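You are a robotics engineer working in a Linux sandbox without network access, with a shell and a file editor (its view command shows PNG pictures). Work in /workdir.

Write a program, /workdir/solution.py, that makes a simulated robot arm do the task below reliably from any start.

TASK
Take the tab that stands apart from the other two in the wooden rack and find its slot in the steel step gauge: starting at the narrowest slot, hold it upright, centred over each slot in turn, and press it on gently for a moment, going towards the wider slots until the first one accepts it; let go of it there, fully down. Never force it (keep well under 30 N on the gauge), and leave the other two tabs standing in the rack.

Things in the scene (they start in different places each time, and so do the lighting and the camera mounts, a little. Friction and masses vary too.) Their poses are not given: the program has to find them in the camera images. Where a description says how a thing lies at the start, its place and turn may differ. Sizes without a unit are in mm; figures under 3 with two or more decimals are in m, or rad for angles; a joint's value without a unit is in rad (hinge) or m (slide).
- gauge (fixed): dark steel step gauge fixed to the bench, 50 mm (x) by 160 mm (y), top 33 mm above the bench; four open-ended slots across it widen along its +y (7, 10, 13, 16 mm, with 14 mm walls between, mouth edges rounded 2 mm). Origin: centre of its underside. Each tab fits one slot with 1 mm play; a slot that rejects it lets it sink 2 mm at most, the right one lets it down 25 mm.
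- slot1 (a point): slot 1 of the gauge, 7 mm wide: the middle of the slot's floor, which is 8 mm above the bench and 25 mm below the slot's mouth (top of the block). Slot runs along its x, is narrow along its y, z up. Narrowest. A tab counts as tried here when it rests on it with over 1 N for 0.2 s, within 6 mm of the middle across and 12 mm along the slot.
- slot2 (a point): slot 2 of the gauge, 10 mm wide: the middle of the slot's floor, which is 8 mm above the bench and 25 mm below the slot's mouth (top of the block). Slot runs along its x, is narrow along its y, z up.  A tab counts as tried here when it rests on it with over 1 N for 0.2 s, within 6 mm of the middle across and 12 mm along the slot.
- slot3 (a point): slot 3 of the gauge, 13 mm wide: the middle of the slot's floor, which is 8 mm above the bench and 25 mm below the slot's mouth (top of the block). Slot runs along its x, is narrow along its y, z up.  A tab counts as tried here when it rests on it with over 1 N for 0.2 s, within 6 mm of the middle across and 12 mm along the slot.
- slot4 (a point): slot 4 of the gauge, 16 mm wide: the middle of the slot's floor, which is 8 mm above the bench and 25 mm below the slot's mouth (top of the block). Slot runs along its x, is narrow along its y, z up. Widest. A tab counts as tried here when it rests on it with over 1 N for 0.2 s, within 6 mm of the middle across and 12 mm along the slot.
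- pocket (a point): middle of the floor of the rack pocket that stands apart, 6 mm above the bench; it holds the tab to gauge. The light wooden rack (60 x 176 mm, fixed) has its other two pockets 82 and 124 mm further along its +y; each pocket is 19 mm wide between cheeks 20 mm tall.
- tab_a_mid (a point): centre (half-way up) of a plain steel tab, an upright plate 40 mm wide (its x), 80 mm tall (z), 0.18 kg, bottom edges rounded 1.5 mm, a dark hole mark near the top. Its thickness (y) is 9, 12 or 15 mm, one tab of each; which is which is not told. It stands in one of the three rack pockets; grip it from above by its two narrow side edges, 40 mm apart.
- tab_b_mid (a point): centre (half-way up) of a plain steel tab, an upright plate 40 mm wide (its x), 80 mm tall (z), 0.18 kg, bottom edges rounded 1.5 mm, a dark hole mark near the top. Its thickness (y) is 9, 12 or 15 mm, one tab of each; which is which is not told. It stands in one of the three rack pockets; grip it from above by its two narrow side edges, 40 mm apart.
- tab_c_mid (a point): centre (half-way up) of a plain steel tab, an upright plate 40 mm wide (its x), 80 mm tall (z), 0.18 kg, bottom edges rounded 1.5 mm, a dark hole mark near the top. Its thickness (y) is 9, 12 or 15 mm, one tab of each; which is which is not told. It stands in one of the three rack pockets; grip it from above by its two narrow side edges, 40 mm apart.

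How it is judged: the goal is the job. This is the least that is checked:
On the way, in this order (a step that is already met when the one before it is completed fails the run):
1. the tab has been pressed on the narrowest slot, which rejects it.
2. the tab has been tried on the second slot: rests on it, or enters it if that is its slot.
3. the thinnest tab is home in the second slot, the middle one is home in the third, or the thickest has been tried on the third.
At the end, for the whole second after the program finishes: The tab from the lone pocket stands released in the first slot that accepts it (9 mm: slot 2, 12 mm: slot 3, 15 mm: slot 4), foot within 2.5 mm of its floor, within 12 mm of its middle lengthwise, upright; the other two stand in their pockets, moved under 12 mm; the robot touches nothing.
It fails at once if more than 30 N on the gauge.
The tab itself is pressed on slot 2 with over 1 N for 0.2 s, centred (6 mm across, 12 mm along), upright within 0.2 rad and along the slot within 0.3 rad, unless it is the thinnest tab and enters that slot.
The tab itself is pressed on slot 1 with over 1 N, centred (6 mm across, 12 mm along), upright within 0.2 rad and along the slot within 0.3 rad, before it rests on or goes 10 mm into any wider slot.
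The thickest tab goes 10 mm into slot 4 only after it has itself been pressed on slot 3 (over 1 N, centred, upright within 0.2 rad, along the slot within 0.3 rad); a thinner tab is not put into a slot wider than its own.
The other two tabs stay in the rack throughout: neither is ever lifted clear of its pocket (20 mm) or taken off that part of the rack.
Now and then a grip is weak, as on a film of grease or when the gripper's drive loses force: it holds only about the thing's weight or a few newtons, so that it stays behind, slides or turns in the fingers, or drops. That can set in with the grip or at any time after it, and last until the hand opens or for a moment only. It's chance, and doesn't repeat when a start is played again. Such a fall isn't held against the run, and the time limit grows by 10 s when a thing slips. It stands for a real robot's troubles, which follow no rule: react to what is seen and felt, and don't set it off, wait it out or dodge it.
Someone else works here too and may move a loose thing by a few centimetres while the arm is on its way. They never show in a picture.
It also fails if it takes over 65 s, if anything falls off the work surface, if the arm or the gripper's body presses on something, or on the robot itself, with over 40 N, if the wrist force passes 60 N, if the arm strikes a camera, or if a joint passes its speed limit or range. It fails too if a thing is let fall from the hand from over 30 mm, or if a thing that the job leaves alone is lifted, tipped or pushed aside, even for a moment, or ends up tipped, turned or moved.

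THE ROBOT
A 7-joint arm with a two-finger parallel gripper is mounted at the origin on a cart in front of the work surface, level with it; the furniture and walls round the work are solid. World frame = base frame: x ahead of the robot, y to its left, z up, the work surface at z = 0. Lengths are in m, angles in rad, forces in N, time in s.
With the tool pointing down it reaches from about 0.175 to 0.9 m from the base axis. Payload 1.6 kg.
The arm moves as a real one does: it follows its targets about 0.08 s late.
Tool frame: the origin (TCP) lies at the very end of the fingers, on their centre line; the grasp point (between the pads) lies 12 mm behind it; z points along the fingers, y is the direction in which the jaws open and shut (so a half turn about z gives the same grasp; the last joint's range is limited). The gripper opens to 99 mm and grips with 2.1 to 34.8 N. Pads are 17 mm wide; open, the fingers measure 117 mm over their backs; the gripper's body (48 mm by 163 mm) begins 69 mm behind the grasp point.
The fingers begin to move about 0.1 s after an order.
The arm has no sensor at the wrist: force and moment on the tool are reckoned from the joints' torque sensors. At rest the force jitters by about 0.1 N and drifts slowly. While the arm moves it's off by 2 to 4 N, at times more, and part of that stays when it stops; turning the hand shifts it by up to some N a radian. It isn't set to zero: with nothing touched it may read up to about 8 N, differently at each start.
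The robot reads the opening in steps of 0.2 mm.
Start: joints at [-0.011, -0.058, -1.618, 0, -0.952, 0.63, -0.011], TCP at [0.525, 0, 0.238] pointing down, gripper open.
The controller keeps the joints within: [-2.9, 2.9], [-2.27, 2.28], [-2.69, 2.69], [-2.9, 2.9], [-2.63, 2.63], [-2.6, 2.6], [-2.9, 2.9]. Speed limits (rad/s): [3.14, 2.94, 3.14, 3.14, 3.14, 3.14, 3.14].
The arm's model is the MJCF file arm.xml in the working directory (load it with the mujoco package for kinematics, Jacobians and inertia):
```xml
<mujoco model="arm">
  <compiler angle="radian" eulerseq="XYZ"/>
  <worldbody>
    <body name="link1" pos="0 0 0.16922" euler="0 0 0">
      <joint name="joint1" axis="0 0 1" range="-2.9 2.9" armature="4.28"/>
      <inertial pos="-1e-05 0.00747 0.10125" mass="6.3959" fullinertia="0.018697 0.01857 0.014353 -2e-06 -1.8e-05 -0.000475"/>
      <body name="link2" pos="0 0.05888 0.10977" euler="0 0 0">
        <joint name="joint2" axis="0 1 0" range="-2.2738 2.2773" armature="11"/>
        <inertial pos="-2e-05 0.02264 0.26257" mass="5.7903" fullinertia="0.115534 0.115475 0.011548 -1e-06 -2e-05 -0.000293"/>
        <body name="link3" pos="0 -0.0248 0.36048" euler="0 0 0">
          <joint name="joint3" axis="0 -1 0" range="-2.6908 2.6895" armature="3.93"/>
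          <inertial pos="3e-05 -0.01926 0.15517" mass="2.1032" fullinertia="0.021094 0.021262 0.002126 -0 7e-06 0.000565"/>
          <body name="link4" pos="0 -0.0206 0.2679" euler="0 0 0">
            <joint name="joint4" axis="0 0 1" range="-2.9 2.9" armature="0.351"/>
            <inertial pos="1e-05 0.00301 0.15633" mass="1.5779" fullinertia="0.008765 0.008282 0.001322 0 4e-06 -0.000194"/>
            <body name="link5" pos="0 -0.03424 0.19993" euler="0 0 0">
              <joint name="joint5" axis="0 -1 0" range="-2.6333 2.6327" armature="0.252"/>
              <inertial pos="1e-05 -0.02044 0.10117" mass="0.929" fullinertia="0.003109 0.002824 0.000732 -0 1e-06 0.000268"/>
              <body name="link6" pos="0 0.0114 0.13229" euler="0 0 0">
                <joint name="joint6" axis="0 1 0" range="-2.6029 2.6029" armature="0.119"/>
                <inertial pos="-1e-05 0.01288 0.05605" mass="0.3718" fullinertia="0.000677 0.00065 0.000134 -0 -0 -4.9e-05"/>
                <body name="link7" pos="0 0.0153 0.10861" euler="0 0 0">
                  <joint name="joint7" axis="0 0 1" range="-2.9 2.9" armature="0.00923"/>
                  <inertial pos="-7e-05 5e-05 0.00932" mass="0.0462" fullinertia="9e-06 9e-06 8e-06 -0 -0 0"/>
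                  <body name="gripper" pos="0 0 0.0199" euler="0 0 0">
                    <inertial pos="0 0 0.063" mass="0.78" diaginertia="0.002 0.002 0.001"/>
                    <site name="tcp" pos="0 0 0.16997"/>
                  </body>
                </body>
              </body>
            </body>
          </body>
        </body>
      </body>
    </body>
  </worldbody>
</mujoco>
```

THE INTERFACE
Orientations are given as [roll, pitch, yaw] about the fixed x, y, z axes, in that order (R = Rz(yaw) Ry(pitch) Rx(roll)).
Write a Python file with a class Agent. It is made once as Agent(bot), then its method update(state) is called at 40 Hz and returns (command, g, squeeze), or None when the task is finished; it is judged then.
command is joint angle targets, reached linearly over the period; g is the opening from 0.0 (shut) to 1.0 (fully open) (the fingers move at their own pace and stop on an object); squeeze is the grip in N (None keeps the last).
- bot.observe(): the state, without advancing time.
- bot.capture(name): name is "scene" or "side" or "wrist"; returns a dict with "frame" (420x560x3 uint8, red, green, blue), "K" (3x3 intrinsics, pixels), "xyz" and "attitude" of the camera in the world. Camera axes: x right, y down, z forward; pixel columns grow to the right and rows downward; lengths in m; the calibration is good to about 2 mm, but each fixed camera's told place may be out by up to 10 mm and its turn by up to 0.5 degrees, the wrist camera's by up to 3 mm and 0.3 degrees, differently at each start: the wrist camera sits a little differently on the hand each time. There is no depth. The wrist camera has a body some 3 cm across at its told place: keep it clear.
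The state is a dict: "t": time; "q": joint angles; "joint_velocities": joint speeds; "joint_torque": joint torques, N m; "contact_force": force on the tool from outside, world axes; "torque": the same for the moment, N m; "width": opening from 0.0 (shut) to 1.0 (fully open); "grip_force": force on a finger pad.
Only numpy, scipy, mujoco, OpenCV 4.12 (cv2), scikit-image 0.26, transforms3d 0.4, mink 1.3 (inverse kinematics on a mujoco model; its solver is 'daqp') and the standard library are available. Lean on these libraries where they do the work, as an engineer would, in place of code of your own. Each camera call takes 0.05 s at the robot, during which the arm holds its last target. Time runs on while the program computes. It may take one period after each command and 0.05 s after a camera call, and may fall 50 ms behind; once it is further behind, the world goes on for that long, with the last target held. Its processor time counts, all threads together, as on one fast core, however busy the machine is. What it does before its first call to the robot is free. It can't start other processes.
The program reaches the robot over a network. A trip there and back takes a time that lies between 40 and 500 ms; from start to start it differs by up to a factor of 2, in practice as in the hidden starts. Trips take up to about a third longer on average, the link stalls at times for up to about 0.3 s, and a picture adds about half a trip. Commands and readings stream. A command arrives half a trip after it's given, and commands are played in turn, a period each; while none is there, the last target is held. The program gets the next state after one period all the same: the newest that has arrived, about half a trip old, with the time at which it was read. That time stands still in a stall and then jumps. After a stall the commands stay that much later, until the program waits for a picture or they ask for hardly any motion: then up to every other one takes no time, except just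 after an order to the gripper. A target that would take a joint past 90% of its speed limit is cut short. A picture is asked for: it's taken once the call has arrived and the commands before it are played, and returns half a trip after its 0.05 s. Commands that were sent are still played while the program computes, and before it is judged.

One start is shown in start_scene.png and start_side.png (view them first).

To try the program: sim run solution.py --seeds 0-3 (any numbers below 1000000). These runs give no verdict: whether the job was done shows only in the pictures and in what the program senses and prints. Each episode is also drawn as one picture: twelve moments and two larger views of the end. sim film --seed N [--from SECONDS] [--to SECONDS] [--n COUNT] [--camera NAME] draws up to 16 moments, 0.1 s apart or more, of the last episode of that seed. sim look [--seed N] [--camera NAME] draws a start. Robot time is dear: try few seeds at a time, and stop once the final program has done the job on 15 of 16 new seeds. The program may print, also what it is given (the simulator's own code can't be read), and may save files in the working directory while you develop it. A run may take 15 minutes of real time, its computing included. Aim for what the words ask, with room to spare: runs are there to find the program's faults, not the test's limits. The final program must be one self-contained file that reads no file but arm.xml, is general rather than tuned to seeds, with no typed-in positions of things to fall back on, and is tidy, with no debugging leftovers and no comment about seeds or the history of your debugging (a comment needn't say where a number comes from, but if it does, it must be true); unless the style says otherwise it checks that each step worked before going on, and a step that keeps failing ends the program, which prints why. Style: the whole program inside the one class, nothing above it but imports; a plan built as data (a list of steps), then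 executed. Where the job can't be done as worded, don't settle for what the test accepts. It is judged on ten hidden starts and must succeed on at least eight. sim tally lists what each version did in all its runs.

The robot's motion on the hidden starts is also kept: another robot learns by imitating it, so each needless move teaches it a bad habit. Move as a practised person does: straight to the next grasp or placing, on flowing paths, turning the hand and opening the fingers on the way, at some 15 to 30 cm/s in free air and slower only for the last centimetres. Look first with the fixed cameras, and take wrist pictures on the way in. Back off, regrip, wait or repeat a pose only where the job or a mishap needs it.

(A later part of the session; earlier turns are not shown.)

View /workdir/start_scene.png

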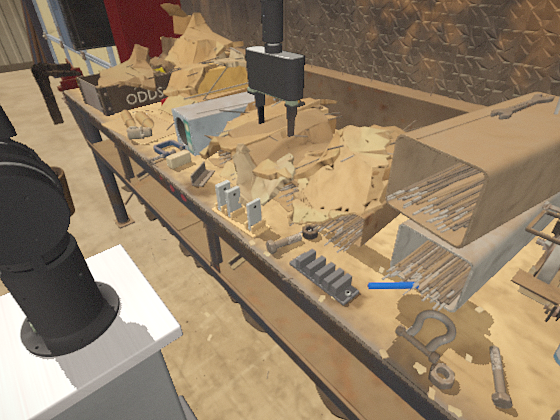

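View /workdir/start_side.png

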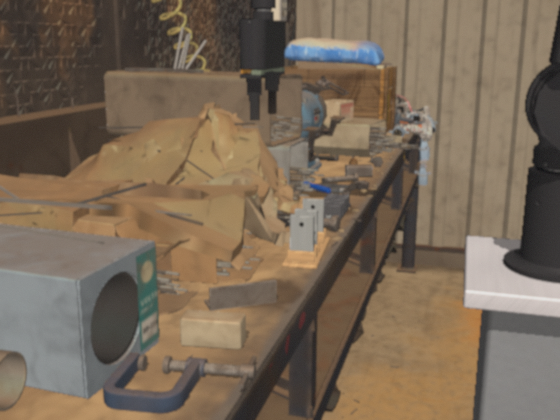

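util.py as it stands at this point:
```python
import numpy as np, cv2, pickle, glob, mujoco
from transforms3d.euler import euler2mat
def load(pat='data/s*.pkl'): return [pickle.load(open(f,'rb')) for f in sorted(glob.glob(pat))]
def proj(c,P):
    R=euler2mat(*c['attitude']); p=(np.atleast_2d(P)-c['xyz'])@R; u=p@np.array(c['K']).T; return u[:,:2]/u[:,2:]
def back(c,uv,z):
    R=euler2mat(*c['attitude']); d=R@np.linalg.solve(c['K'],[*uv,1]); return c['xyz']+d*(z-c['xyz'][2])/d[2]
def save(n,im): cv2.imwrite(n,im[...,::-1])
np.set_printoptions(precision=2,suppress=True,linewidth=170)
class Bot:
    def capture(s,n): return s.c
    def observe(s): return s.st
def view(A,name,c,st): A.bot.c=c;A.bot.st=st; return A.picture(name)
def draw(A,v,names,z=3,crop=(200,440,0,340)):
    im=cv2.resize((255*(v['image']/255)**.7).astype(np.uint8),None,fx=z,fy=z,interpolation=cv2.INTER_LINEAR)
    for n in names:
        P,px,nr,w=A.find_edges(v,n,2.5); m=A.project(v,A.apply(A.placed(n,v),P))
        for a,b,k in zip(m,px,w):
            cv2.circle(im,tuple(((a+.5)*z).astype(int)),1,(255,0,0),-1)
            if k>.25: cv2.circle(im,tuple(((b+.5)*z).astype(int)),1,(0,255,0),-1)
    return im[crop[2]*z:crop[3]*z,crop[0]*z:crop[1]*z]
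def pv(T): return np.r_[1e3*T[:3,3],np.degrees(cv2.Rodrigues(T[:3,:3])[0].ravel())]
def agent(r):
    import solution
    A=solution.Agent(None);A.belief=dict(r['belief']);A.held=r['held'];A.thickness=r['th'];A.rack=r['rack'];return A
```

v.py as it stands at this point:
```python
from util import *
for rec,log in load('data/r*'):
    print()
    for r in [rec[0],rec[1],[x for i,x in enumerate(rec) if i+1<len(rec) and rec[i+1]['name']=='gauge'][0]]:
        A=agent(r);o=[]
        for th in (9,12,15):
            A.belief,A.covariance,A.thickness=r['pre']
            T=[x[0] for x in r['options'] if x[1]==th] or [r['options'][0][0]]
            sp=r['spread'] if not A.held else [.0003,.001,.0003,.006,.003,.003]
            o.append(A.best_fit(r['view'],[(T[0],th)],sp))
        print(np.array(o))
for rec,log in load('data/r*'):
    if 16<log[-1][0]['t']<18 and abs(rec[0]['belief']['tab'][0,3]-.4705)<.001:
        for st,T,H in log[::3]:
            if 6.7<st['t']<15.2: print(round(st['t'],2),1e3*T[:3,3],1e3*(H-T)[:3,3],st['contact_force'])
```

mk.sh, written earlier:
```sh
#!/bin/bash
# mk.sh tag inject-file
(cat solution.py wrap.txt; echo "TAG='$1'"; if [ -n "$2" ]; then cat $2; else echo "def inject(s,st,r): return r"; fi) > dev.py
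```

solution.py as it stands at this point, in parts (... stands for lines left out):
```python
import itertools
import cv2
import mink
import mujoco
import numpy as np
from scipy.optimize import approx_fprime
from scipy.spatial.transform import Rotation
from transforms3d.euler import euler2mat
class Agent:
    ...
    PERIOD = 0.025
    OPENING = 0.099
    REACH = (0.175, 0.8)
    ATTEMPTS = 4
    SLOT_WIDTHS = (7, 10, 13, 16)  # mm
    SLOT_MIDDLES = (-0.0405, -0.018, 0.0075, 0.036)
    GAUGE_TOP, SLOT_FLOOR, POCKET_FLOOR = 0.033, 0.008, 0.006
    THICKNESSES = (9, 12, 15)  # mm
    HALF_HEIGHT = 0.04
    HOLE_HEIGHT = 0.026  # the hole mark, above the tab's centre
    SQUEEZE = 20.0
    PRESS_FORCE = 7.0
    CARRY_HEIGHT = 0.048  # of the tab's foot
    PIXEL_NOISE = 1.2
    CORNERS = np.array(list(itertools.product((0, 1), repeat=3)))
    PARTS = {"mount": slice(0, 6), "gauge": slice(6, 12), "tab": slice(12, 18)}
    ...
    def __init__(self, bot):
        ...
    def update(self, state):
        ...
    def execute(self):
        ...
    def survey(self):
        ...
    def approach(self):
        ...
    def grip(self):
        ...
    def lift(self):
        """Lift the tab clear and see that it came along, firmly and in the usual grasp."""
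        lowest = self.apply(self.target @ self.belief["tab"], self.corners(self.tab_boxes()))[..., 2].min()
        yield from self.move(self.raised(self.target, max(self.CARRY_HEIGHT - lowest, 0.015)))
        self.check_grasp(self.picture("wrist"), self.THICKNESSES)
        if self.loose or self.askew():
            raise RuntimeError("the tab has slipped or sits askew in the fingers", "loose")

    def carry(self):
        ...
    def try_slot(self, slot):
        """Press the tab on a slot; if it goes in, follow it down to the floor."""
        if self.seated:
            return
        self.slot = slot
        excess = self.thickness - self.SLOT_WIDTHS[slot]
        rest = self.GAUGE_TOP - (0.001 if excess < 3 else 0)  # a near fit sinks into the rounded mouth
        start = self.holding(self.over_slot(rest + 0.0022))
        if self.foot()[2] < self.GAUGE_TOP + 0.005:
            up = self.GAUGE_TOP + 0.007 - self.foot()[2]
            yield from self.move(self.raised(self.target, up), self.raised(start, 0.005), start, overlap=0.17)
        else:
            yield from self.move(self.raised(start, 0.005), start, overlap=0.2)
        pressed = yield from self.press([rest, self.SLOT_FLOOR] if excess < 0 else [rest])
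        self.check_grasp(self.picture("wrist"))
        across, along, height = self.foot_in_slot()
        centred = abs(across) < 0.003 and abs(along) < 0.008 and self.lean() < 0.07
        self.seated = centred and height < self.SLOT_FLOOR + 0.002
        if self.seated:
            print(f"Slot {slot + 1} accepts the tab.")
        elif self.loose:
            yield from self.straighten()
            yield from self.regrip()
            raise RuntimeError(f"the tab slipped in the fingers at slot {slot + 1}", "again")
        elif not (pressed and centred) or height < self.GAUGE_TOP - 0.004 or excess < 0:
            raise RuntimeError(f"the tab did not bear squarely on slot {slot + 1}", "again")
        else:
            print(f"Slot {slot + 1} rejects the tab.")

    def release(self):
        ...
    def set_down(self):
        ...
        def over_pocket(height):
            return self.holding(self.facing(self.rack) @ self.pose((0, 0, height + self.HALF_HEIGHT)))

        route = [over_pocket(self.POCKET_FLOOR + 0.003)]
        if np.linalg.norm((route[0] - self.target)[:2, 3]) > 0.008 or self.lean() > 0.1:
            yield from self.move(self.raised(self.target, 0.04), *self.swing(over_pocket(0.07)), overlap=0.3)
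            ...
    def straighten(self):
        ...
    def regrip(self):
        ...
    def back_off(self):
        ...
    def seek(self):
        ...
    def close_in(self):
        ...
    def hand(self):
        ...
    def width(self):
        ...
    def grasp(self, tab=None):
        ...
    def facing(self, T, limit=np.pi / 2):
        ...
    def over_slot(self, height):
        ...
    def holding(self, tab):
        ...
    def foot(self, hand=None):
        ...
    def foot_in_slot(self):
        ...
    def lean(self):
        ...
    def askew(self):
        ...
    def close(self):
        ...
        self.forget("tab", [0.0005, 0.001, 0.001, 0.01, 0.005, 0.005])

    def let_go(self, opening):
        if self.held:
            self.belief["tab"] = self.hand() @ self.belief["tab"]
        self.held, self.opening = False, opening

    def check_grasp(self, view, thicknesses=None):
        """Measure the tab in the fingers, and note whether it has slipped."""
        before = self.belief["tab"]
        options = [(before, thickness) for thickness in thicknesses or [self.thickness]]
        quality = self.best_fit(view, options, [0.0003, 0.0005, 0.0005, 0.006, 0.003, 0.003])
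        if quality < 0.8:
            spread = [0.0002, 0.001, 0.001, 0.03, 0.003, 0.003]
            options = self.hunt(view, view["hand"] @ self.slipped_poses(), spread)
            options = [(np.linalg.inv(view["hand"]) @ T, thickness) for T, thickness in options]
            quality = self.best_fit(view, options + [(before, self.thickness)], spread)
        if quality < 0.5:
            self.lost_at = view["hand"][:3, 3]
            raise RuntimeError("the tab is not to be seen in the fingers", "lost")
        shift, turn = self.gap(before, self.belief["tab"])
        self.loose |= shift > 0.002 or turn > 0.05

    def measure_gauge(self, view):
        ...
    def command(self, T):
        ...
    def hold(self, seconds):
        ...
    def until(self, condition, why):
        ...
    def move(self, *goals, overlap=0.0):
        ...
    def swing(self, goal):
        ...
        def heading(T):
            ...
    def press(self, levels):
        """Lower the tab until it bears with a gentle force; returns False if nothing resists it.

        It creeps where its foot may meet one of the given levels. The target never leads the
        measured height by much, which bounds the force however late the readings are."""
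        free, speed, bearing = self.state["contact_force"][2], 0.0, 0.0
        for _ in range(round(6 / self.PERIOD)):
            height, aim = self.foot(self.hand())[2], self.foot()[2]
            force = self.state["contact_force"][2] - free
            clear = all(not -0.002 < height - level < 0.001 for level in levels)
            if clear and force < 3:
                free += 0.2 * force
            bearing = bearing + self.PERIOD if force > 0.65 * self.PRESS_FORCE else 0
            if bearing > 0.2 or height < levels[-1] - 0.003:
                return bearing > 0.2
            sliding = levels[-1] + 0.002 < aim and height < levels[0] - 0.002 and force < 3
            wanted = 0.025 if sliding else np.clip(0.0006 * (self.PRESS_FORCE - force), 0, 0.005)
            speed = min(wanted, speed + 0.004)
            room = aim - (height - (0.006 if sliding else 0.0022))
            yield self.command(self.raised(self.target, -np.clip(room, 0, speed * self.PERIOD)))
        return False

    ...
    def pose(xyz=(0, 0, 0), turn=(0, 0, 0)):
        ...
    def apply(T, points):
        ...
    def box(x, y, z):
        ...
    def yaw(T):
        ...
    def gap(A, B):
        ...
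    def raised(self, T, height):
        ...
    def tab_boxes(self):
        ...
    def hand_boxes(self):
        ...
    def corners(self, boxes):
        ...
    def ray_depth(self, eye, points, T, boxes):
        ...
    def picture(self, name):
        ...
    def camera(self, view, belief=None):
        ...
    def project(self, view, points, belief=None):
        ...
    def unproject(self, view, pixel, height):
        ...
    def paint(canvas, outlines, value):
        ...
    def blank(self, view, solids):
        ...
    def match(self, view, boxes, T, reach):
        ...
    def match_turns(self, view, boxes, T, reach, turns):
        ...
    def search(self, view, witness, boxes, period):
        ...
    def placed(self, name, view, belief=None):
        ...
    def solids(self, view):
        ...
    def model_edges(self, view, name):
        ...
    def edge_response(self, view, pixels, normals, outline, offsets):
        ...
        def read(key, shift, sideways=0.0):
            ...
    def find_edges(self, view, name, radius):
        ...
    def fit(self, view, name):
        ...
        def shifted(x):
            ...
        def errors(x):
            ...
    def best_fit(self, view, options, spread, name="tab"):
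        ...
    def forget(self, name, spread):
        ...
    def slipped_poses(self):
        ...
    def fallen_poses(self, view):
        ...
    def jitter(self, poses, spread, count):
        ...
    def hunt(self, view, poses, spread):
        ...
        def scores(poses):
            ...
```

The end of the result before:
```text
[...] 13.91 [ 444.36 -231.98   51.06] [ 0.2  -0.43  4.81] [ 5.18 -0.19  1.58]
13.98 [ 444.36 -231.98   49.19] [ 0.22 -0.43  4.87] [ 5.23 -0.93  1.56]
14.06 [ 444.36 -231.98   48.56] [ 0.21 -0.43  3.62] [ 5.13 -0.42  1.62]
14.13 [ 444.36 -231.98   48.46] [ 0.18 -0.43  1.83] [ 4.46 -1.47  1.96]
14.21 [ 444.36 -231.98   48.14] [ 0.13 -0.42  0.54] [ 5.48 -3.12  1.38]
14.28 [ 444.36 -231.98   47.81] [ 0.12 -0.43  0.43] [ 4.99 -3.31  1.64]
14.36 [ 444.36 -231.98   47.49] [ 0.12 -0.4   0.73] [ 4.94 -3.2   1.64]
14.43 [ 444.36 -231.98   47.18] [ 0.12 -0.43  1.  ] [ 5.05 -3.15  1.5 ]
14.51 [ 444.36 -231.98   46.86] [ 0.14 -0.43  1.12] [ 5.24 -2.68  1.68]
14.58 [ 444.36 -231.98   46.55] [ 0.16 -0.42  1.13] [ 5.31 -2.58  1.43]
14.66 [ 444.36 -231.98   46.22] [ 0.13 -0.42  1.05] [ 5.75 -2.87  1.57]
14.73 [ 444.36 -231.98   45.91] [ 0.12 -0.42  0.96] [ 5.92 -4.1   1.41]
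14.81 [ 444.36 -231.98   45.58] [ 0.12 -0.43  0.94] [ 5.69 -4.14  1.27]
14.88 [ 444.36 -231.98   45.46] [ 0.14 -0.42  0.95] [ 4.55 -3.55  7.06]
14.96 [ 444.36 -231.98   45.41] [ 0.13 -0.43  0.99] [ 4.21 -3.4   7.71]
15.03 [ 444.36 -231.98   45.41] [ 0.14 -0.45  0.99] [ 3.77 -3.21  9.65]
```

```bash
cd /workdir; cat > v.py <<'E'
from util import *
ims=[]
for rec,log in load('data/r*'):
    r=rec[1];A=agent(r);row=[]
    for th in (9,12,15):
        A.belief,A.covariance,A.thickness=r['pre']
        T=A.belief['tab']@A.pose((0,(A.thickness-th)/2000,0))
        q=A.best_fit(r['view'],[(T,th)],[.0003,.001,.0003,.006,.003,.003]);print(th,q,pv(A.grasp()@A.belief['tab']),pv(A.belief['mount']),len(A.model_edges(r['view'],'tab')[0]))
        row.append(draw(A,r['view'],['tab'],3,(250,440,200,360)))
    ims.append(np.hstack(row))
save('pics/a.png',np.vstack(ims))
E
python v.py
```

View /workdir/pics/a.png

```text
9 0.8184289708025438 [-0.03  1.27 -0.6  -0.08  0.06  0.03] [ 1.09 -0.45 -1.68  0.03  0.07  0.04] 180
12 0.9797334922706554 [-0.03 -0.24 -0.61 -0.08  0.06  0.05] [ 1.08 -0.46 -1.77  0.02  0.06  0.05] 167
15 0.9533863224537978 [-0.03 -1.73 -0.6  -0.08  0.05  0.04] [ 1.09 -0.47 -1.73  0.03  0.06  0.05] 156
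9 0.8298098824653162 [-0.03  1.31 -0.59 -0.24  0.01  0.02] [ 1.34  0.13 -1.55  0.06  0.05  0.05] 180
12 1.0 [-0.03 -0.2  -0.59 -0.25 -0.    0.03] [ 1.35  0.13 -1.56  0.06  0.04  0.05] 153
15 0.9787854482943094 [-0.03 -1.7  -0.59 -0.25 -0.    0.03] [ 1.36  0.12 -1.58  0.06  0.04  0.05] 158
9 0.727292302801751 [ 0.02  3.12 -0.48 -0.24  0.13  0.05] [-0.68  0.61 -0.2   0.03  0.12  0.11] 181
12 0.7035571082096547 [ 0.02  1.62 -0.48 -0.24  0.13  0.05] [-0.7   0.61 -0.19  0.03  0.11  0.11] 188
15 0.7612922468338346 [ 0.02  0.12 -0.48 -0.24  0.12  0.06] [-0.7   0.61 -0.17  0.03  0.1   0.11] 153
9 0.7758351404600705 [ 0.03  2.94 -0.51  0.05  0.12  0.03] [-0.81  0.28 -1.32 -0.04  0.09  0.08] 180
12 0.7101226925090449 [ 0.03  1.44 -0.52  0.06  0.11  0.03] [-0.84  0.26 -1.38 -0.04  0.08  0.08] 187
15 0.8744416741367707 [ 0.03 -0.05 -0.51  0.04  0.14  0.03] [-0.83  0.29 -1.24 -0.03  0.1   0.09] 146
```

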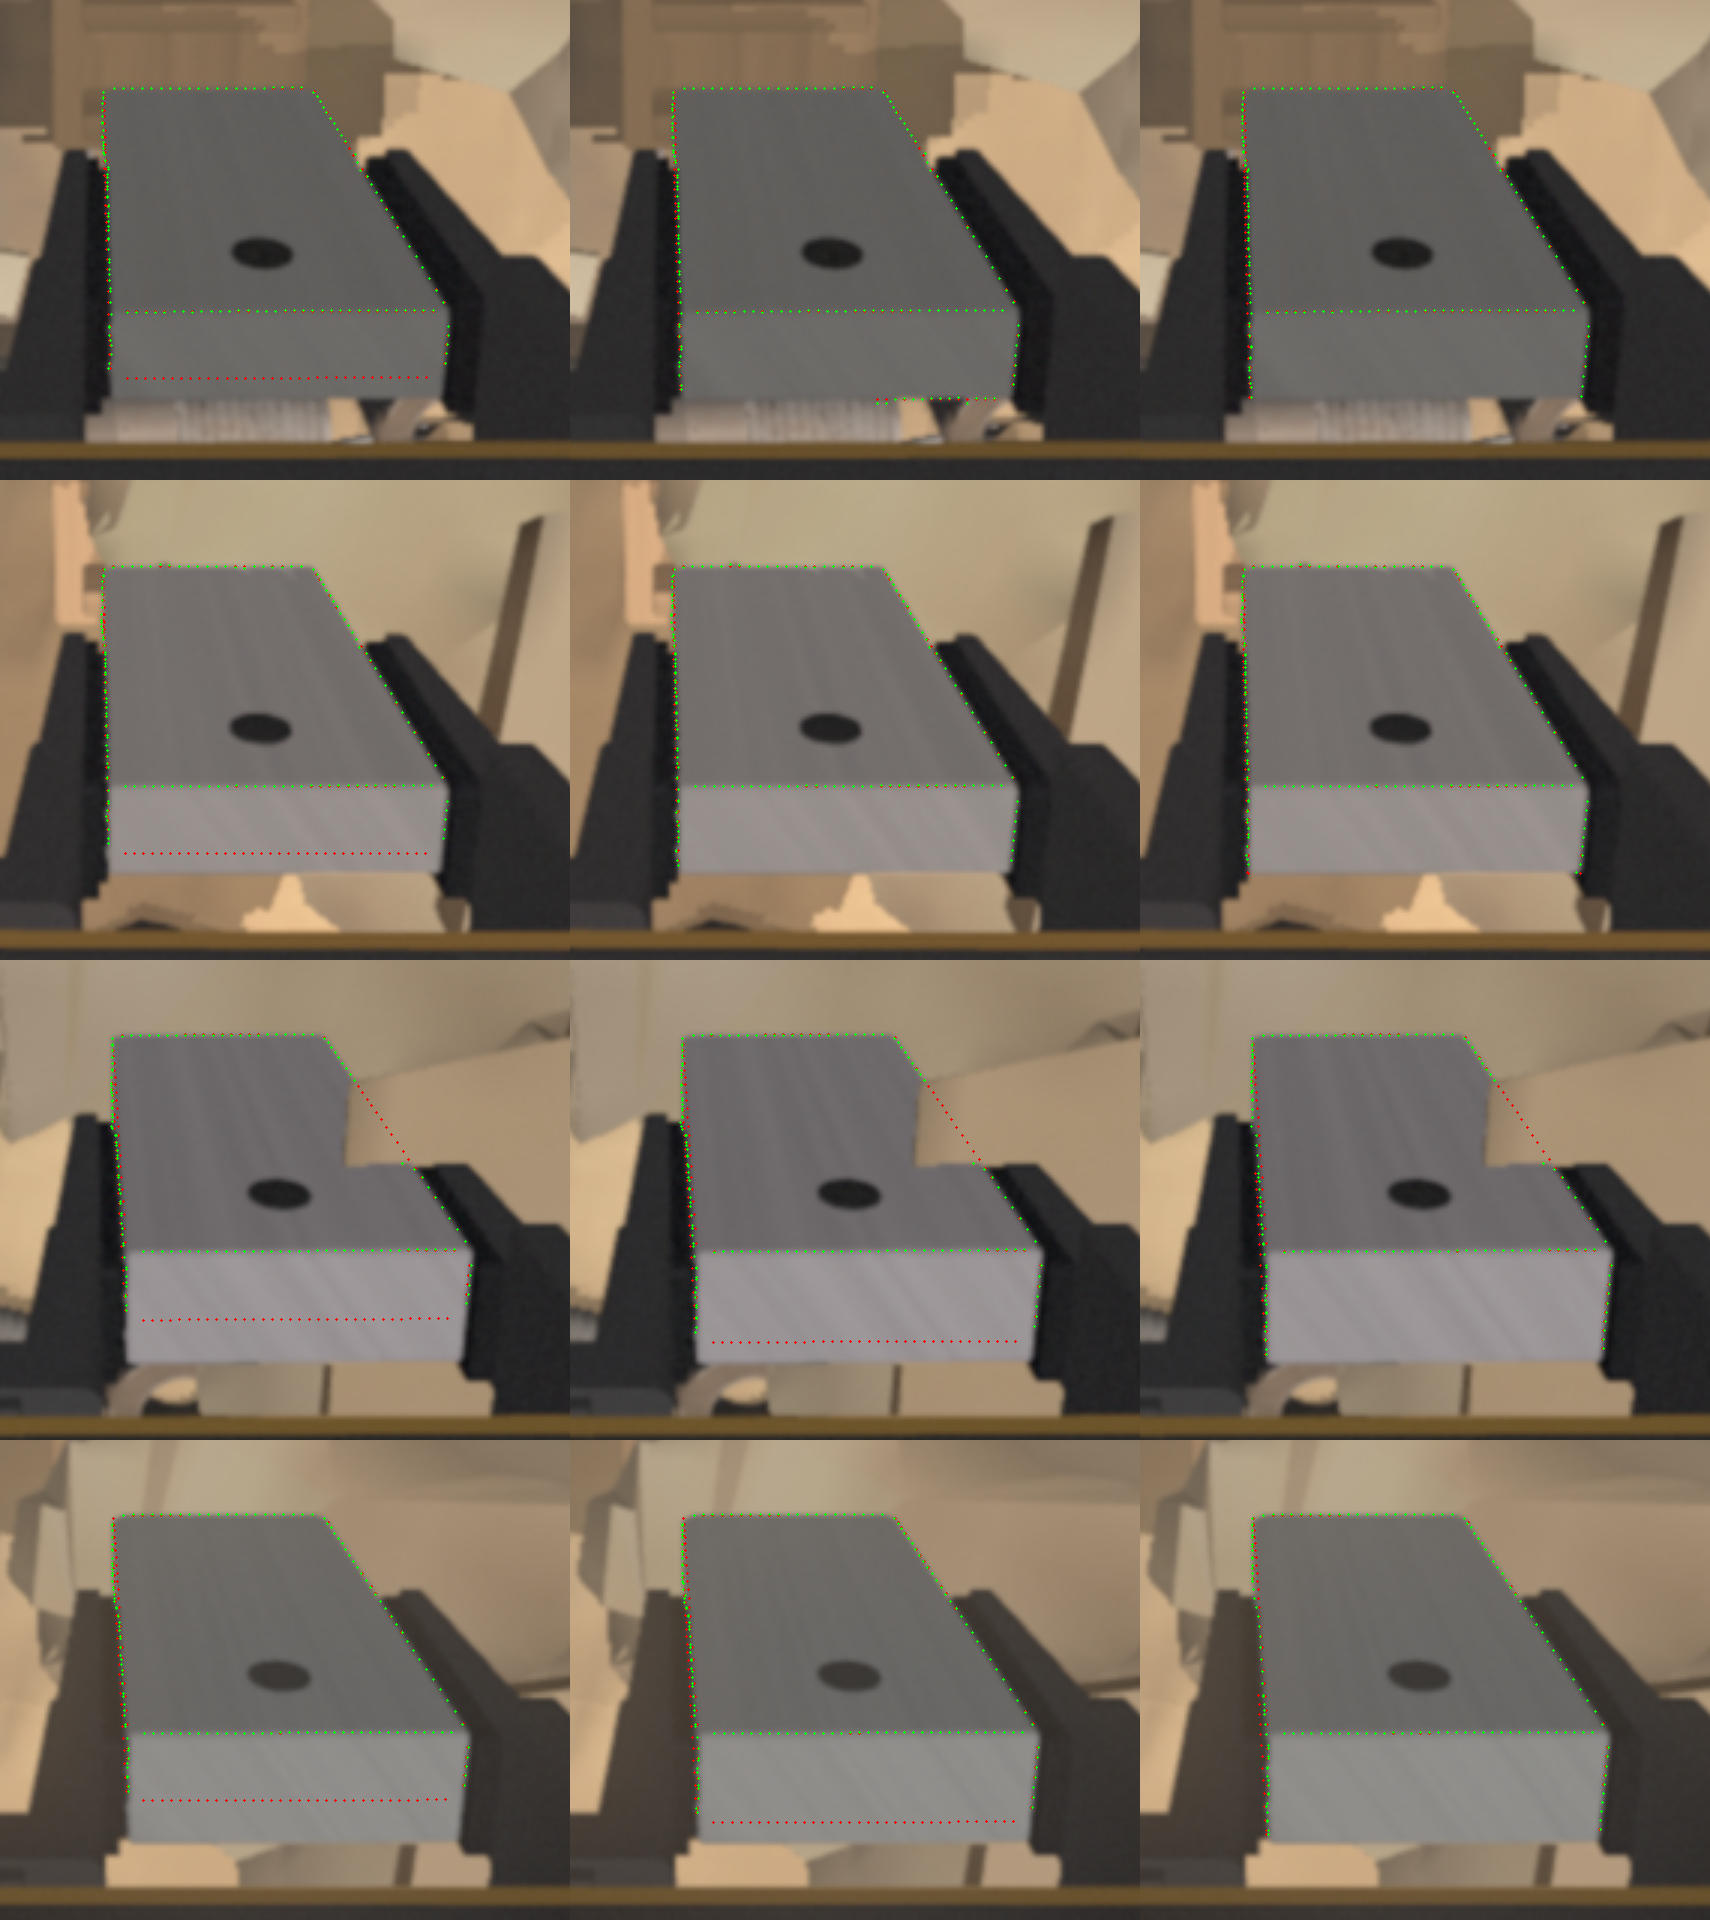

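```bash
cd /workdir; python - <<'E'
s=open('solution.py').read()
s=s.replace('''        options = [(before, thickness) for thickness in thicknesses or [self.thickness]]
        quality = self.best_fit(view, options, [0.0003, 0.0005, 0.0005, 0.006, 0.003, 0.003])
        if quality < 0.8:''','''        # The thickness stays open until the gauge is reached; the options share the face the camera sees.
        options = [(before @ self.pose((0, (self.thickness - thickness) / 2000, 0)), thickness)
                   for thickness in ([self.thickness] if self.gauge_measured else self.THICKNESSES)]
        quality = self.best_fit(view, options, [0.0003, 0.0005, 0.0003, 0.006, 0.003, 0.003])
        if quality < 0.75:''')
s=s.replace("def check_grasp(self, view, thicknesses=None)","def check_grasp(self, view)").replace('self.picture("wrist"), self.THICKNESSES)','self.picture("wrist"))')
s=s.replace("shift > 0.002 or turn > 0.05","shift > 0.0025 or turn > 0.05")
s=s.replace('''        free, speed, bearing = self.state["contact_force"][2], 0.0, 0.0
''','''        free, speed, bearing = self.state["contact_force"][2], 0.0, 0.0
        most_friction = free + 4
''').replace("free += 0.2 * force","free = min(free + 0.2 * force, most_friction)")
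s=s.replace("np.clip(0.0006 * (self.PRESS_FORCE - force), 0, 0.005)","np.clip(0.0007 * (self.PRESS_FORCE - force), 0, 0.006)")
s=s.replace("self.over_slot(rest + 0.0022)","self.over_slot(rest + 0.0012)")
s=s.replace("levels[-1] + 0.002 < aim and height < levels[0] - 0.002","levels[-1] + 0.0012 < aim and height < levels[0] - 0.0018")
open('solution.py','w').write(s)
E
cat > v.py <<'E'
from util import *
for rec,log in load('data/r*'):
    print()
    for r in [rec[1],[x for i,x in enumerate(rec) if i+1<len(rec) and rec[i+1]['name']=='gauge'][0]]:
        A=agent(r);o=[];r['view']['fingers'][2]=A.box((-24, 24), (-85, 85), (-140, -92))
        for th in (9,12,15):
            A.belief,A.covariance,A.thickness=r['pre']
            T=A.belief['tab']@A.pose((0,(A.thickness-th)/2000,0))
            o.append(A.best_fit(r['view'],[(T,th)],[.0003,.0005,.0003,.006,.003,.003]))
        print(np.array(o))
E
python v.py; mkdir -p old; mv data/r* old; ./mk.sh n; sim run dev.py --seeds 9-14
```

```text

[0.82 0.94 0.8 ]
[0.82 0.98 0.73]

[0.83 0.99 0.8 ]
[0.81 0.97 0.78]

[0.73 0.72 0.8 ]
[0.73 0.73 0.96]

[0.78 0.7  0.89]
[0.76 0.74 0.95]
seed 9: ran (18.52 s, 0.45 s of it while the program computed)
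  peaks (forces smoothed over 0.04 s; joint_speed as a share of its limit): {'wrist_N': 9.05, 'joint_speed': 0.59}
  printed:
       2.7 fit tab n=3 q=0.69 th=15 [472.94  70.12  46.     0.     0.02  14.08] [ 0.23  0.83 -1.83]
       4.7 fit tab n=3 q=0.89 th=15 [ 0.03  0.05 -0.5   0.05  0.14  0.04] [-0.85  0.19 -1.39]
       7.0 fit tab n=3 q=0.91 th=15 [ 0.01  0.12 -0.47  0.18  0.18  0.05] [-0.88  0.19 -1.28]
       7.0 fit gauge n=2 q=0.94 th=15 [ 464.33 -299.23    0.02    0.      0.      7.4 ] [-0.86  0.11 -1.07]
       8.4 press True 0.8s df=10.0 [-0.36  0.24 32.74]
       8.6 fit tab n=1 q=0.89 th=15 [ 0.01  0.09 -0.55  0.27  0.21  0.07] [-0.87  0.03 -1.08]
    Slot 1 rejects the tab.
       10.3 press True 0.9s df=9.4 [-0.34  0.25 32.73]
       10.5 fit tab n=1 q=0.91 th=15 [-0.01  0.14 -0.54  0.26  0.23  0.07] [-0.88  0.05 -1.06]
    Slot 2 rejects the tab.
       12.2 press True 1.0s df=8.4 [-1.    0.82 31.62]
       12.4 fit tab n=1 q=0.92 th=15 [-0.04  0.14 -0.53  0.16  0.26  0.07] [-0.9   0.09 -1.05]
    Slot 3 rejects the tab.
       15.8 press True 2.6s df=12.9 [-0.61  0.18  7.84]
       16.0 fit tab n=1 q=0.90 th=15 [-0.05  0.16 -0.57  0.16  0.27  0.03] [-0.94  0.1  -1.06]
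    Slot 4 accepts the tab.
       17.1 fit tab n=1 q=0.95 th=15 [ 460.13 -263.73   47.71    0.3     0.03    7.6 ] [-0.94  0.08 -1.08]
    Done: the 15 mm tab stands in slot 4.
seed 10: ran (23.23 s, 0.67 s of it while the program computed)
  peaks (forces smoothed over 0.04 s; joint_speed as a share of its limit): {'wrist_N': 23.88, 'joint_speed': 0.67}
  printed:
       2.7 fit tab n=3 q=0.61 th=12 [490.54 -38.87  45.99  -0.07   0.03  13.5 ] [-0.25  0.29 -2.84]
       4.7 fit tab n=3 q=0.78 th=12 [ 0.03  0.26 -0.6   0.31 -0.01 -0.02] [-1.23 -0.06 -2.58]
       6.6 fit tab n=3 q=0.79 th=12 [ 0.05  0.22 -0.6   0.26 -0.01 -0.04] [-1.28 -0.08 -2.62]
       6.6 fit gauge n=2 q=0.94 th=12 [ 492.81 -326.12   -0.      0.      0.    -10.08] [-1.4  -0.1  -2.61]
       8.2 press True 1.0s df=9.5 [-0.47  0.63 32.48]
       8.4 fit tab n=1 q=0.75 th=12 [ 0.04  0.21 -0.58  0.29 -0.01 -0.03] [-1.4  -0.11 -2.59]
       8.4 fit tab n=6 q=0.75 th=12 [ 0.04  0.23 -0.57  0.31 -0.01 -0.03] [-1.4  -0.1  -2.58]
    Slot 1 rejects the tab.
       10.2 press True 0.9s df=9.6 [-0.51  0.39 31.58]
       10.4 fit tab n=1 q=0.80 th=12 [ 0.02  0.3  -0.59  0.36 -0.03 -0.06] [-1.39 -0.1  -2.58]
    Slot 2 rejects the tab.
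       13.1 press True 1.9s df=24.4 [-1.06  2.54 13.86]
       13.3 fit tab n=1 q=0.86 th=12 [ 0.02  0.27 -0.58  0.5  -0.02 -0.06] [-1.41 -0.15 -2.58]
    13.3 s, try_slot: the tab did not bear squarely on slot 3
       15.8 press True 1.8s df=21.6 [-1.02  2.71 13.82]
       16.0 fit tab n=1 q=0.87 th=12 [ 0.03  0.32 -0.59  0.61 -0.   -0.06] [-1.44 -0.18 -2.57]
    16.0 s, try_slot: the tab did not bear squarely on slot 3
       18.6 press True 1.9s df=22.4 [-0.93  2.53 13.81]
       18.8 fit tab n=1 q=0.86 th=12 [ 0.03  0.37 -0.6   0.72  0.01 -0.06] [-1.45 -0.22 -2.57]
    18.8 s, try_slot: the tab did not bear squarely on slot 3
       21.6 press True 2.0s df=23.4 [-0.79  2.24 13.83]
       21.8 fit tab n=1 q=0.87 th=12 [ 0.02  0.41 -0.6   0.81  0.02 -0.07] [-1.47 -0.24 -2.56]
    21.8 s, try_slot: the tab did not bear squarely on slot 3
    Giving up: the tab did not bear squarely on slot 3.
seed 11: ran (17.84 s, 0.5 s of it while the program computed)
  peaks (forces smoothed over 0.04 s; joint_speed as a share of its limit): {'wrist_N': 9.57, 'joint_speed': 0.7}
  printed:
       2.5 fit tab n=3 q=0.93 th=15 [438.38 -42.52  45.99  -0.01   0.01  -4.54] [-0.15  0.52 -3.72]
       4.6 fit tab n=3 q=0.89 th=15 [ 0.02 -0.11 -0.59 -0.03 -0.05  0.02] [-0.74 -0.38 -4.53]
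       6.5 fit tab n=3 q=0.95 th=15 [-0.06  0.   -0.54  0.14 -0.08  0.06] [-0.53 -0.34 -4.32]
       6.5 fit gauge n=2 q=0.82 th=15 [ 468.36 -315.38   -0.      0.      0.    -13.77] [-0.57 -0.4  -4.36]
       7.9 press True 0.8s df=9.0 [-0.11  0.48 32.83]
       8.1 fit tab n=1 q=0.96 th=15 [-0.04 -0.03 -0.46  0.11 -0.09  0.12] [-0.5 -0.4 -4.3]
    Slot 1 rejects the tab.
       9.7 press True 0.8s df=9.7 [-0.22  0.33 32.9 ]
       9.9 fit tab n=1 q=0.95 th=15 [-0.06 -0.05 -0.45  0.04 -0.1   0.15] [-0.45 -0.38 -4.3 ]
    Slot 2 rejects the tab.
       11.5 press True 0.8s df=5.3 [-1.08  0.88 32.02]
       11.7 fit tab n=1 q=0.95 th=15 [-0.1  -0.06 -0.44 -0.19 -0.1   0.19] [-0.4  -0.31 -4.3 ]
    Slot 3 rejects the tab.
       15.1 press True 2.6s df=12.4 [-1.    0.12  7.99]
       15.3 fit tab n=1 q=0.99 th=15 [-0.11 -0.08 -0.38 -0.25 -0.11  0.2 ] [-0.37 -0.29 -4.28]
    Slot 4 accepts the tab.
       16.5 fit tab n=1 q=1.00 th=15 [ 476.77 -280.68   47.69    0.13   -0.05  -13.78] [-0.36 -0.29 -4.3 ]
    Done: the 15 mm tab stands in slot 4.
seed 12: ran (16.06 s, 0.53 s of it while the program computed)
  peaks (forces smoothed over 0.04 s; joint_speed as a share of its limit): {'wrist_N': 9.58, 'joint_speed': 0.61}
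  printed:
       2.6 fit tab n=3 q=0.76 th=12 [445.44  47.42  46.    -0.03   0.06  -0.27] [-0.14 -0.02 -1.41]
       4.6 fit tab n=3 q=0.88 th=12 [-0.01 -0.22 -0.51 -0.01  0.09 -0.01] [ 0.12 -0.65 -1.17]
       6.5 fit tab n=3 q=0.86 th=12 [-0.04 -0.13 -0.49  0.14  0.16 -0.02] [ 0.04 -0.63 -1.05]
       6.5 fit gauge n=2 q=0.79 th=12 [ 500.76 -214.81    0.02    0.      0.     -9.46] [-0.02 -0.73 -0.82]
       7.9 press True 0.8s df=10.9 [-0.12  0.47 32.67]
       8.1 fit tab n=1 q=0.85 th=12 [-0.03 -0.18 -0.57  0.1   0.18 -0.04] [-0.08 -0.76 -0.83]
    Slot 1 rejects the tab.
       9.7 press True 0.9s df=6.2 [-0.88  0.77 31.82]
       9.9 fit tab n=1 q=0.86 th=12 [-0.06 -0.14 -0.59 -0.14  0.21 -0.06] [-0.11 -0.67 -0.83]
    Slot 2 rejects the tab.
       13.2 press True 2.5s df=8.6 [-0.75  0.28  7.77]
       13.4 fit tab n=1 q=0.88 th=12 [-0.03 -0.19 -0.61 -0.2   0.18 -0.08] [-0.1  -0.66 -0.85]
    Slot 3 accepts the tab.
       14.6 fit tab n=1 q=1.00 th=12 [ 502.09 -207.63   47.68    0.21    0.04   -9.37] [-0.12 -0.67 -0.88]
    Done: the 12 mm tab stands in slot 3.
seed 13: ran (18.42 s, 0.53 s of it while the program computed)
  peaks (forces smoothed over 0.04 s; joint_speed as a share of its limit): {'wrist_N': 10.06, 'joint_speed': 0.59}
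  printed:
       2.5 fit tab n=3 q=0.88 th=15 [459.42  75.37  46.     0.01  -0.     4.53] [-0.03  0.1  -0.72]
       4.4 fit tab n=3 q=0.96 th=15 [ 0.03 -0.06 -0.52 -0.02  0.08 -0.  ] [-0.99 -0.52 -0.76]
       6.2 fit tab n=3 q=0.97 th=15 [ 0.   -0.02 -0.53  0.06  0.13 -0.01] [-1.04 -0.52 -0.72]
       6.2 fit gauge n=2 q=0.79 th=15 [ 486.98 -182.19    0.02    0.      0.     -7.04] [-1.1  -0.6  -0.49]
       7.6 press True 0.8s df=10.8 [ 0.    0.4  32.73]
       7.7 fit tab n=1 q=0.97 th=15 [ 0.01  0.   -0.63  0.14  0.14  0.01] [-1.12 -0.66 -0.51]
    Slot 1 rejects the tab.
       9.2 press True 0.8s df=8.1 [-0.17  0.22 32.69]
       9.4 fit tab n=1 q=0.97 th=15 [ 0.    0.03 -0.65  0.18  0.16  0.01] [-1.13 -0.67 -0.51]
    Slot 2 rejects the tab.
       11.1 press True 0.9s df=8.4 [-0.82  0.64 31.54]
       11.2 fit tab n=1 q=0.97 th=15 [-0.01  0.02 -0.69  0.11  0.18 -0.  ] [-1.16 -0.65 -0.53]
    Slot 3 rejects the tab.
       15.8 press True 3.8s df=10.2 [-0.39  0.25  7.69]
       15.9 fit tab n=1 q=0.89 th=15 [-0.02  0.02 -0.68  0.08  0.22  0.01] [-1.17 -0.65 -0.53]
    Slot 4 accepts the tab.
       17.0 fit tab n=1 q=0.83 th=15 [ 491.73 -146.49   47.72    0.13    0.02   -6.99] [-1.17 -0.66 -0.54]
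    Done: the 15 mm tab stands in slot 4.
seed 14: ran (15.52 s, 0.51 s of it while the program computed)
  peaks (forces smoothed over 0.04 s; joint_speed as a share of its limit): {'wrist_N': 8.17, 'joint_speed': 0.6}
  printed:
       2.4 fit tab n=3 q=0.84 th=12 [462.1   49.13  45.99   0.     0.02   6.47] [ 0.05  0.72 -2.19]
       4.4 fit tab n=3 q=0.91 th=12 [ 0.02  0.01 -0.53  0.01  0.1   0.02] [-0.53  0.42 -2.13]
       6.2 fit tab n=3 q=0.96 th=12 [-0.01  0.07 -0.5   0.11  0.16  0.04] [-0.58  0.42 -2.  ]
       6.2 fit gauge n=2 q=0.91 th=12 [ 435.63 -235.78    0.02    0.      0.     10.  ] [-0.6   0.32 -1.7 ]
       7.6 press True 0.8s df=8.3 [-0.6   0.29 32.69]
       7.8 fit tab n=1 q=0.93 th=12 [-0.02  0.03 -0.59  0.03  0.17  0.05] [-0.62  0.3  -1.7 ]
    Slot 1 rejects the tab.
       9.5 press True 0.9s df=8.5 [-1.06  0.7  31.65]
       9.6 fit tab n=1 q=0.90 th=12 [-0.03  0.04 -0.6  -0.06  0.2   0.05] [-0.63  0.34 -1.7 ]
    Slot 2 rejects the tab.
       12.9 press True 2.5s df=12.1 [-0.63  0.23  7.8 ]
       13.0 fit tab n=1 q=0.91 th=12 [-0.03  0.02 -0.6  -0.13  0.21  0.07] [-0.63  0.35 -1.72]
    Slot 3 accepts the tab.
       14.1 fit tab n=1 q=0.94 th=12 [ 434.44 -228.47   47.83    0.14    0.07    9.91] [-0.65  0.34 -1.73]
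    Done: the 12 mm tab stands in slot 3.
seed 9 drawn, picture: /workdir/pics/film_23_9.png
seed 10 drawn, picture: /workdir/pics/film_23_10.png
seed 11 drawn, picture: /workdir/pics/film_23_11.png
seed 12 drawn, picture: /workdir/pics/film_23_12.png
seed 13 drawn, picture: /workdir/pics/film_23_13.png
seed 14 drawn, picture: /workdir/pics/film_23_14.png
6 run
```

View /workdir/pics/film_23_10.png

```bash
cd /workdir; cat > v.py <<'E'
from util import *
for rec,log in load('data/r*'):
    if log[-1][0]['t']>21:
        for st,T,H in log[::2]:
            if 12<st['t']<13.3: print(round(st['t'],2),1e3*T[:3,3],1e3*(H-T)[:3,3],st['contact_force'],st['torque'],st['grip_force'])
        save('pics/a.png',np.hstack([draw(agent(x),x['view'],['tab'],2,(160,560,0,380)) for x in (rec[0],rec[7])]))
E
python v.py; sim film --seed 10 --from 13.1 --to 13.1 --n 1 --camera scene;sim film --seed 10 --from 13.1 --to 13.1 --n 1 --camera side
```

View /workdir/pics/a.png

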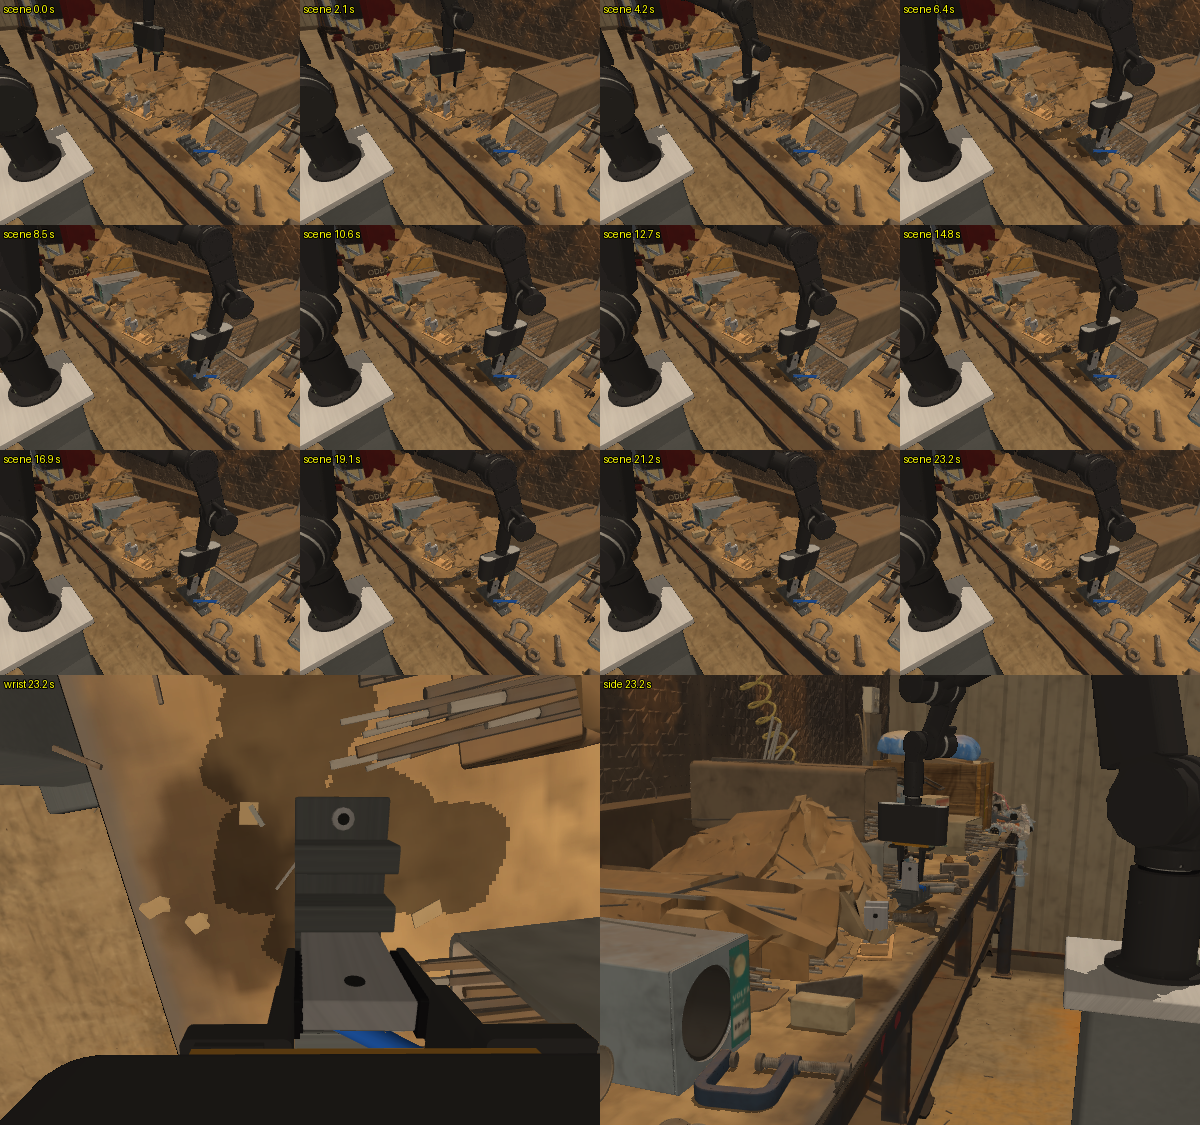

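```text
12.02 [ 494.06 -319.1    67.93] [ 0.01 -0.    0.87] [1.2  2.79 1.22] [ 0.21  0.51 -0.48] 19.999917447566986
12.07 [ 494.06 -319.1    67.41] [0.01 0.01 1.16] [1.36 2.93 1.46] [ 0.23  0.55 -0.51] 19.99974399805069
12.12 [ 494.06 -319.1    66.49] [0.   0.01 1.84] [1.79 2.88 1.8 ] [ 0.26  0.62 -0.57] 20.00009983778
12.17 [ 494.06 -319.1    65.26] [ 0.02 -0.03  2.88] [1.42 2.71 1.5 ] [ 0.22  0.55 -0.51] 19.999714493751526
12.21 [ 494.06 -319.1    64.01] [ 0.04 -0.04  3.91] [1.43 2.23 1.65] [ 0.3   0.58 -0.48] 19.999566972255707
12.27 [ 494.06 -319.1    62.76] [ 0.14 -0.1   4.65] [1.53 1.54 1.24] [ 0.31  0.5  -0.39] 19.99959021806717
12.31 [ 494.06 -319.1    61.51] [ 0.21 -0.15  5.24] [1.53 1.4  0.97] [ 0.28  0.49 -0.39] 19.999736845493317
12.37 [ 494.06 -319.1    60.26] [ 0.2  -0.14  5.11] [2.61 0.81 2.46] [ 0.56  0.75 -0.46] 19.999885261058807
12.42 [ 494.06 -319.1    59.01] [ 0.11 -0.06  4.94] [2.53 0.27 2.93] [ 0.68  0.81 -0.38] 19.999945163726807
12.47 [ 494.06 -319.1    57.76] [-0.03 -0.    4.72] [1.8  1.06 2.42] [ 0.47  0.72 -0.42] 19.999938011169434
12.52 [ 494.06 -319.1    56.51] [-0.09  0.01  4.58] [1.03 1.98 2.03] [ 0.3   0.58 -0.4 ] 19.9998539686203
12.57 [ 494.06 -319.1    55.26] [-0.12  0.01  4.51] [0.5  2.5  1.61] [ 0.19  0.5  -0.4 ] 19.999704658985138
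12.62 [ 494.06 -319.1    54.01] [-0.11 -0.01  4.54] [1.34 1.83 1.31] [ 0.23  0.54 -0.42] 19.99981015920639
12.67 [ 494.06 -319.1    52.76] [-0.08 -0.01  4.58] [1.69 2.36 1.53] [ 0.22  0.59 -0.52] 19.999764561653137
12.72 [ 494.06 -319.1    51.51] [-0.07 -0.01  4.64] [1.42 2.22 2.07] [ 0.32  0.61 -0.47] 19.99971181154251
12.77 [ 494.06 -319.1    50.26] [-0.04 -0.01  4.69] [2.06 1.67 2.75] [ 0.47  0.78 -0.5 ] 19.99973773956299
12.82 [ 494.06 -319.1    49.01] [-0.03 -0.03  4.73] [1.89 1.75 2.14] [ 0.38  0.67 -0.48] 19.99996840953827
12.87 [ 494.06 -319.1    48.38] [ 0.31 -0.27  4.53] [-2.71  3.46 18.86] [ 0.41 -0.08 -0.26] 19.9998477101326
12.92 [ 494.06 -319.1    48.38] [ 1.38 -0.95  4.3 ] [-1.55  3.74 14.2 ] [ 0.26  0.03 -0.41] 19.99978244304657
12.97 [ 494.06 -319.1    48.38] [ 1.82 -1.21  4.15] [-4.93  7.35 24.28] [ 0.58 -0.41 -0.33] 19.99989241361618
13.02 [ 494.06 -319.1    48.38] [ 2.07 -1.35  4.09] [-6.69  8.01 26.34] [ 0.71 -0.5  -0.32] 19.999758303165436
13.07 [ 494.06 -319.1    48.42] [ 2.14 -1.38  4.06] [-6.69  8.21 25.55] [ 0.7  -0.5  -0.34] 19.999791383743286
picture: /workdir/pics/part_0_10.png
picture: /workdir/pics/part_1_10.png
```

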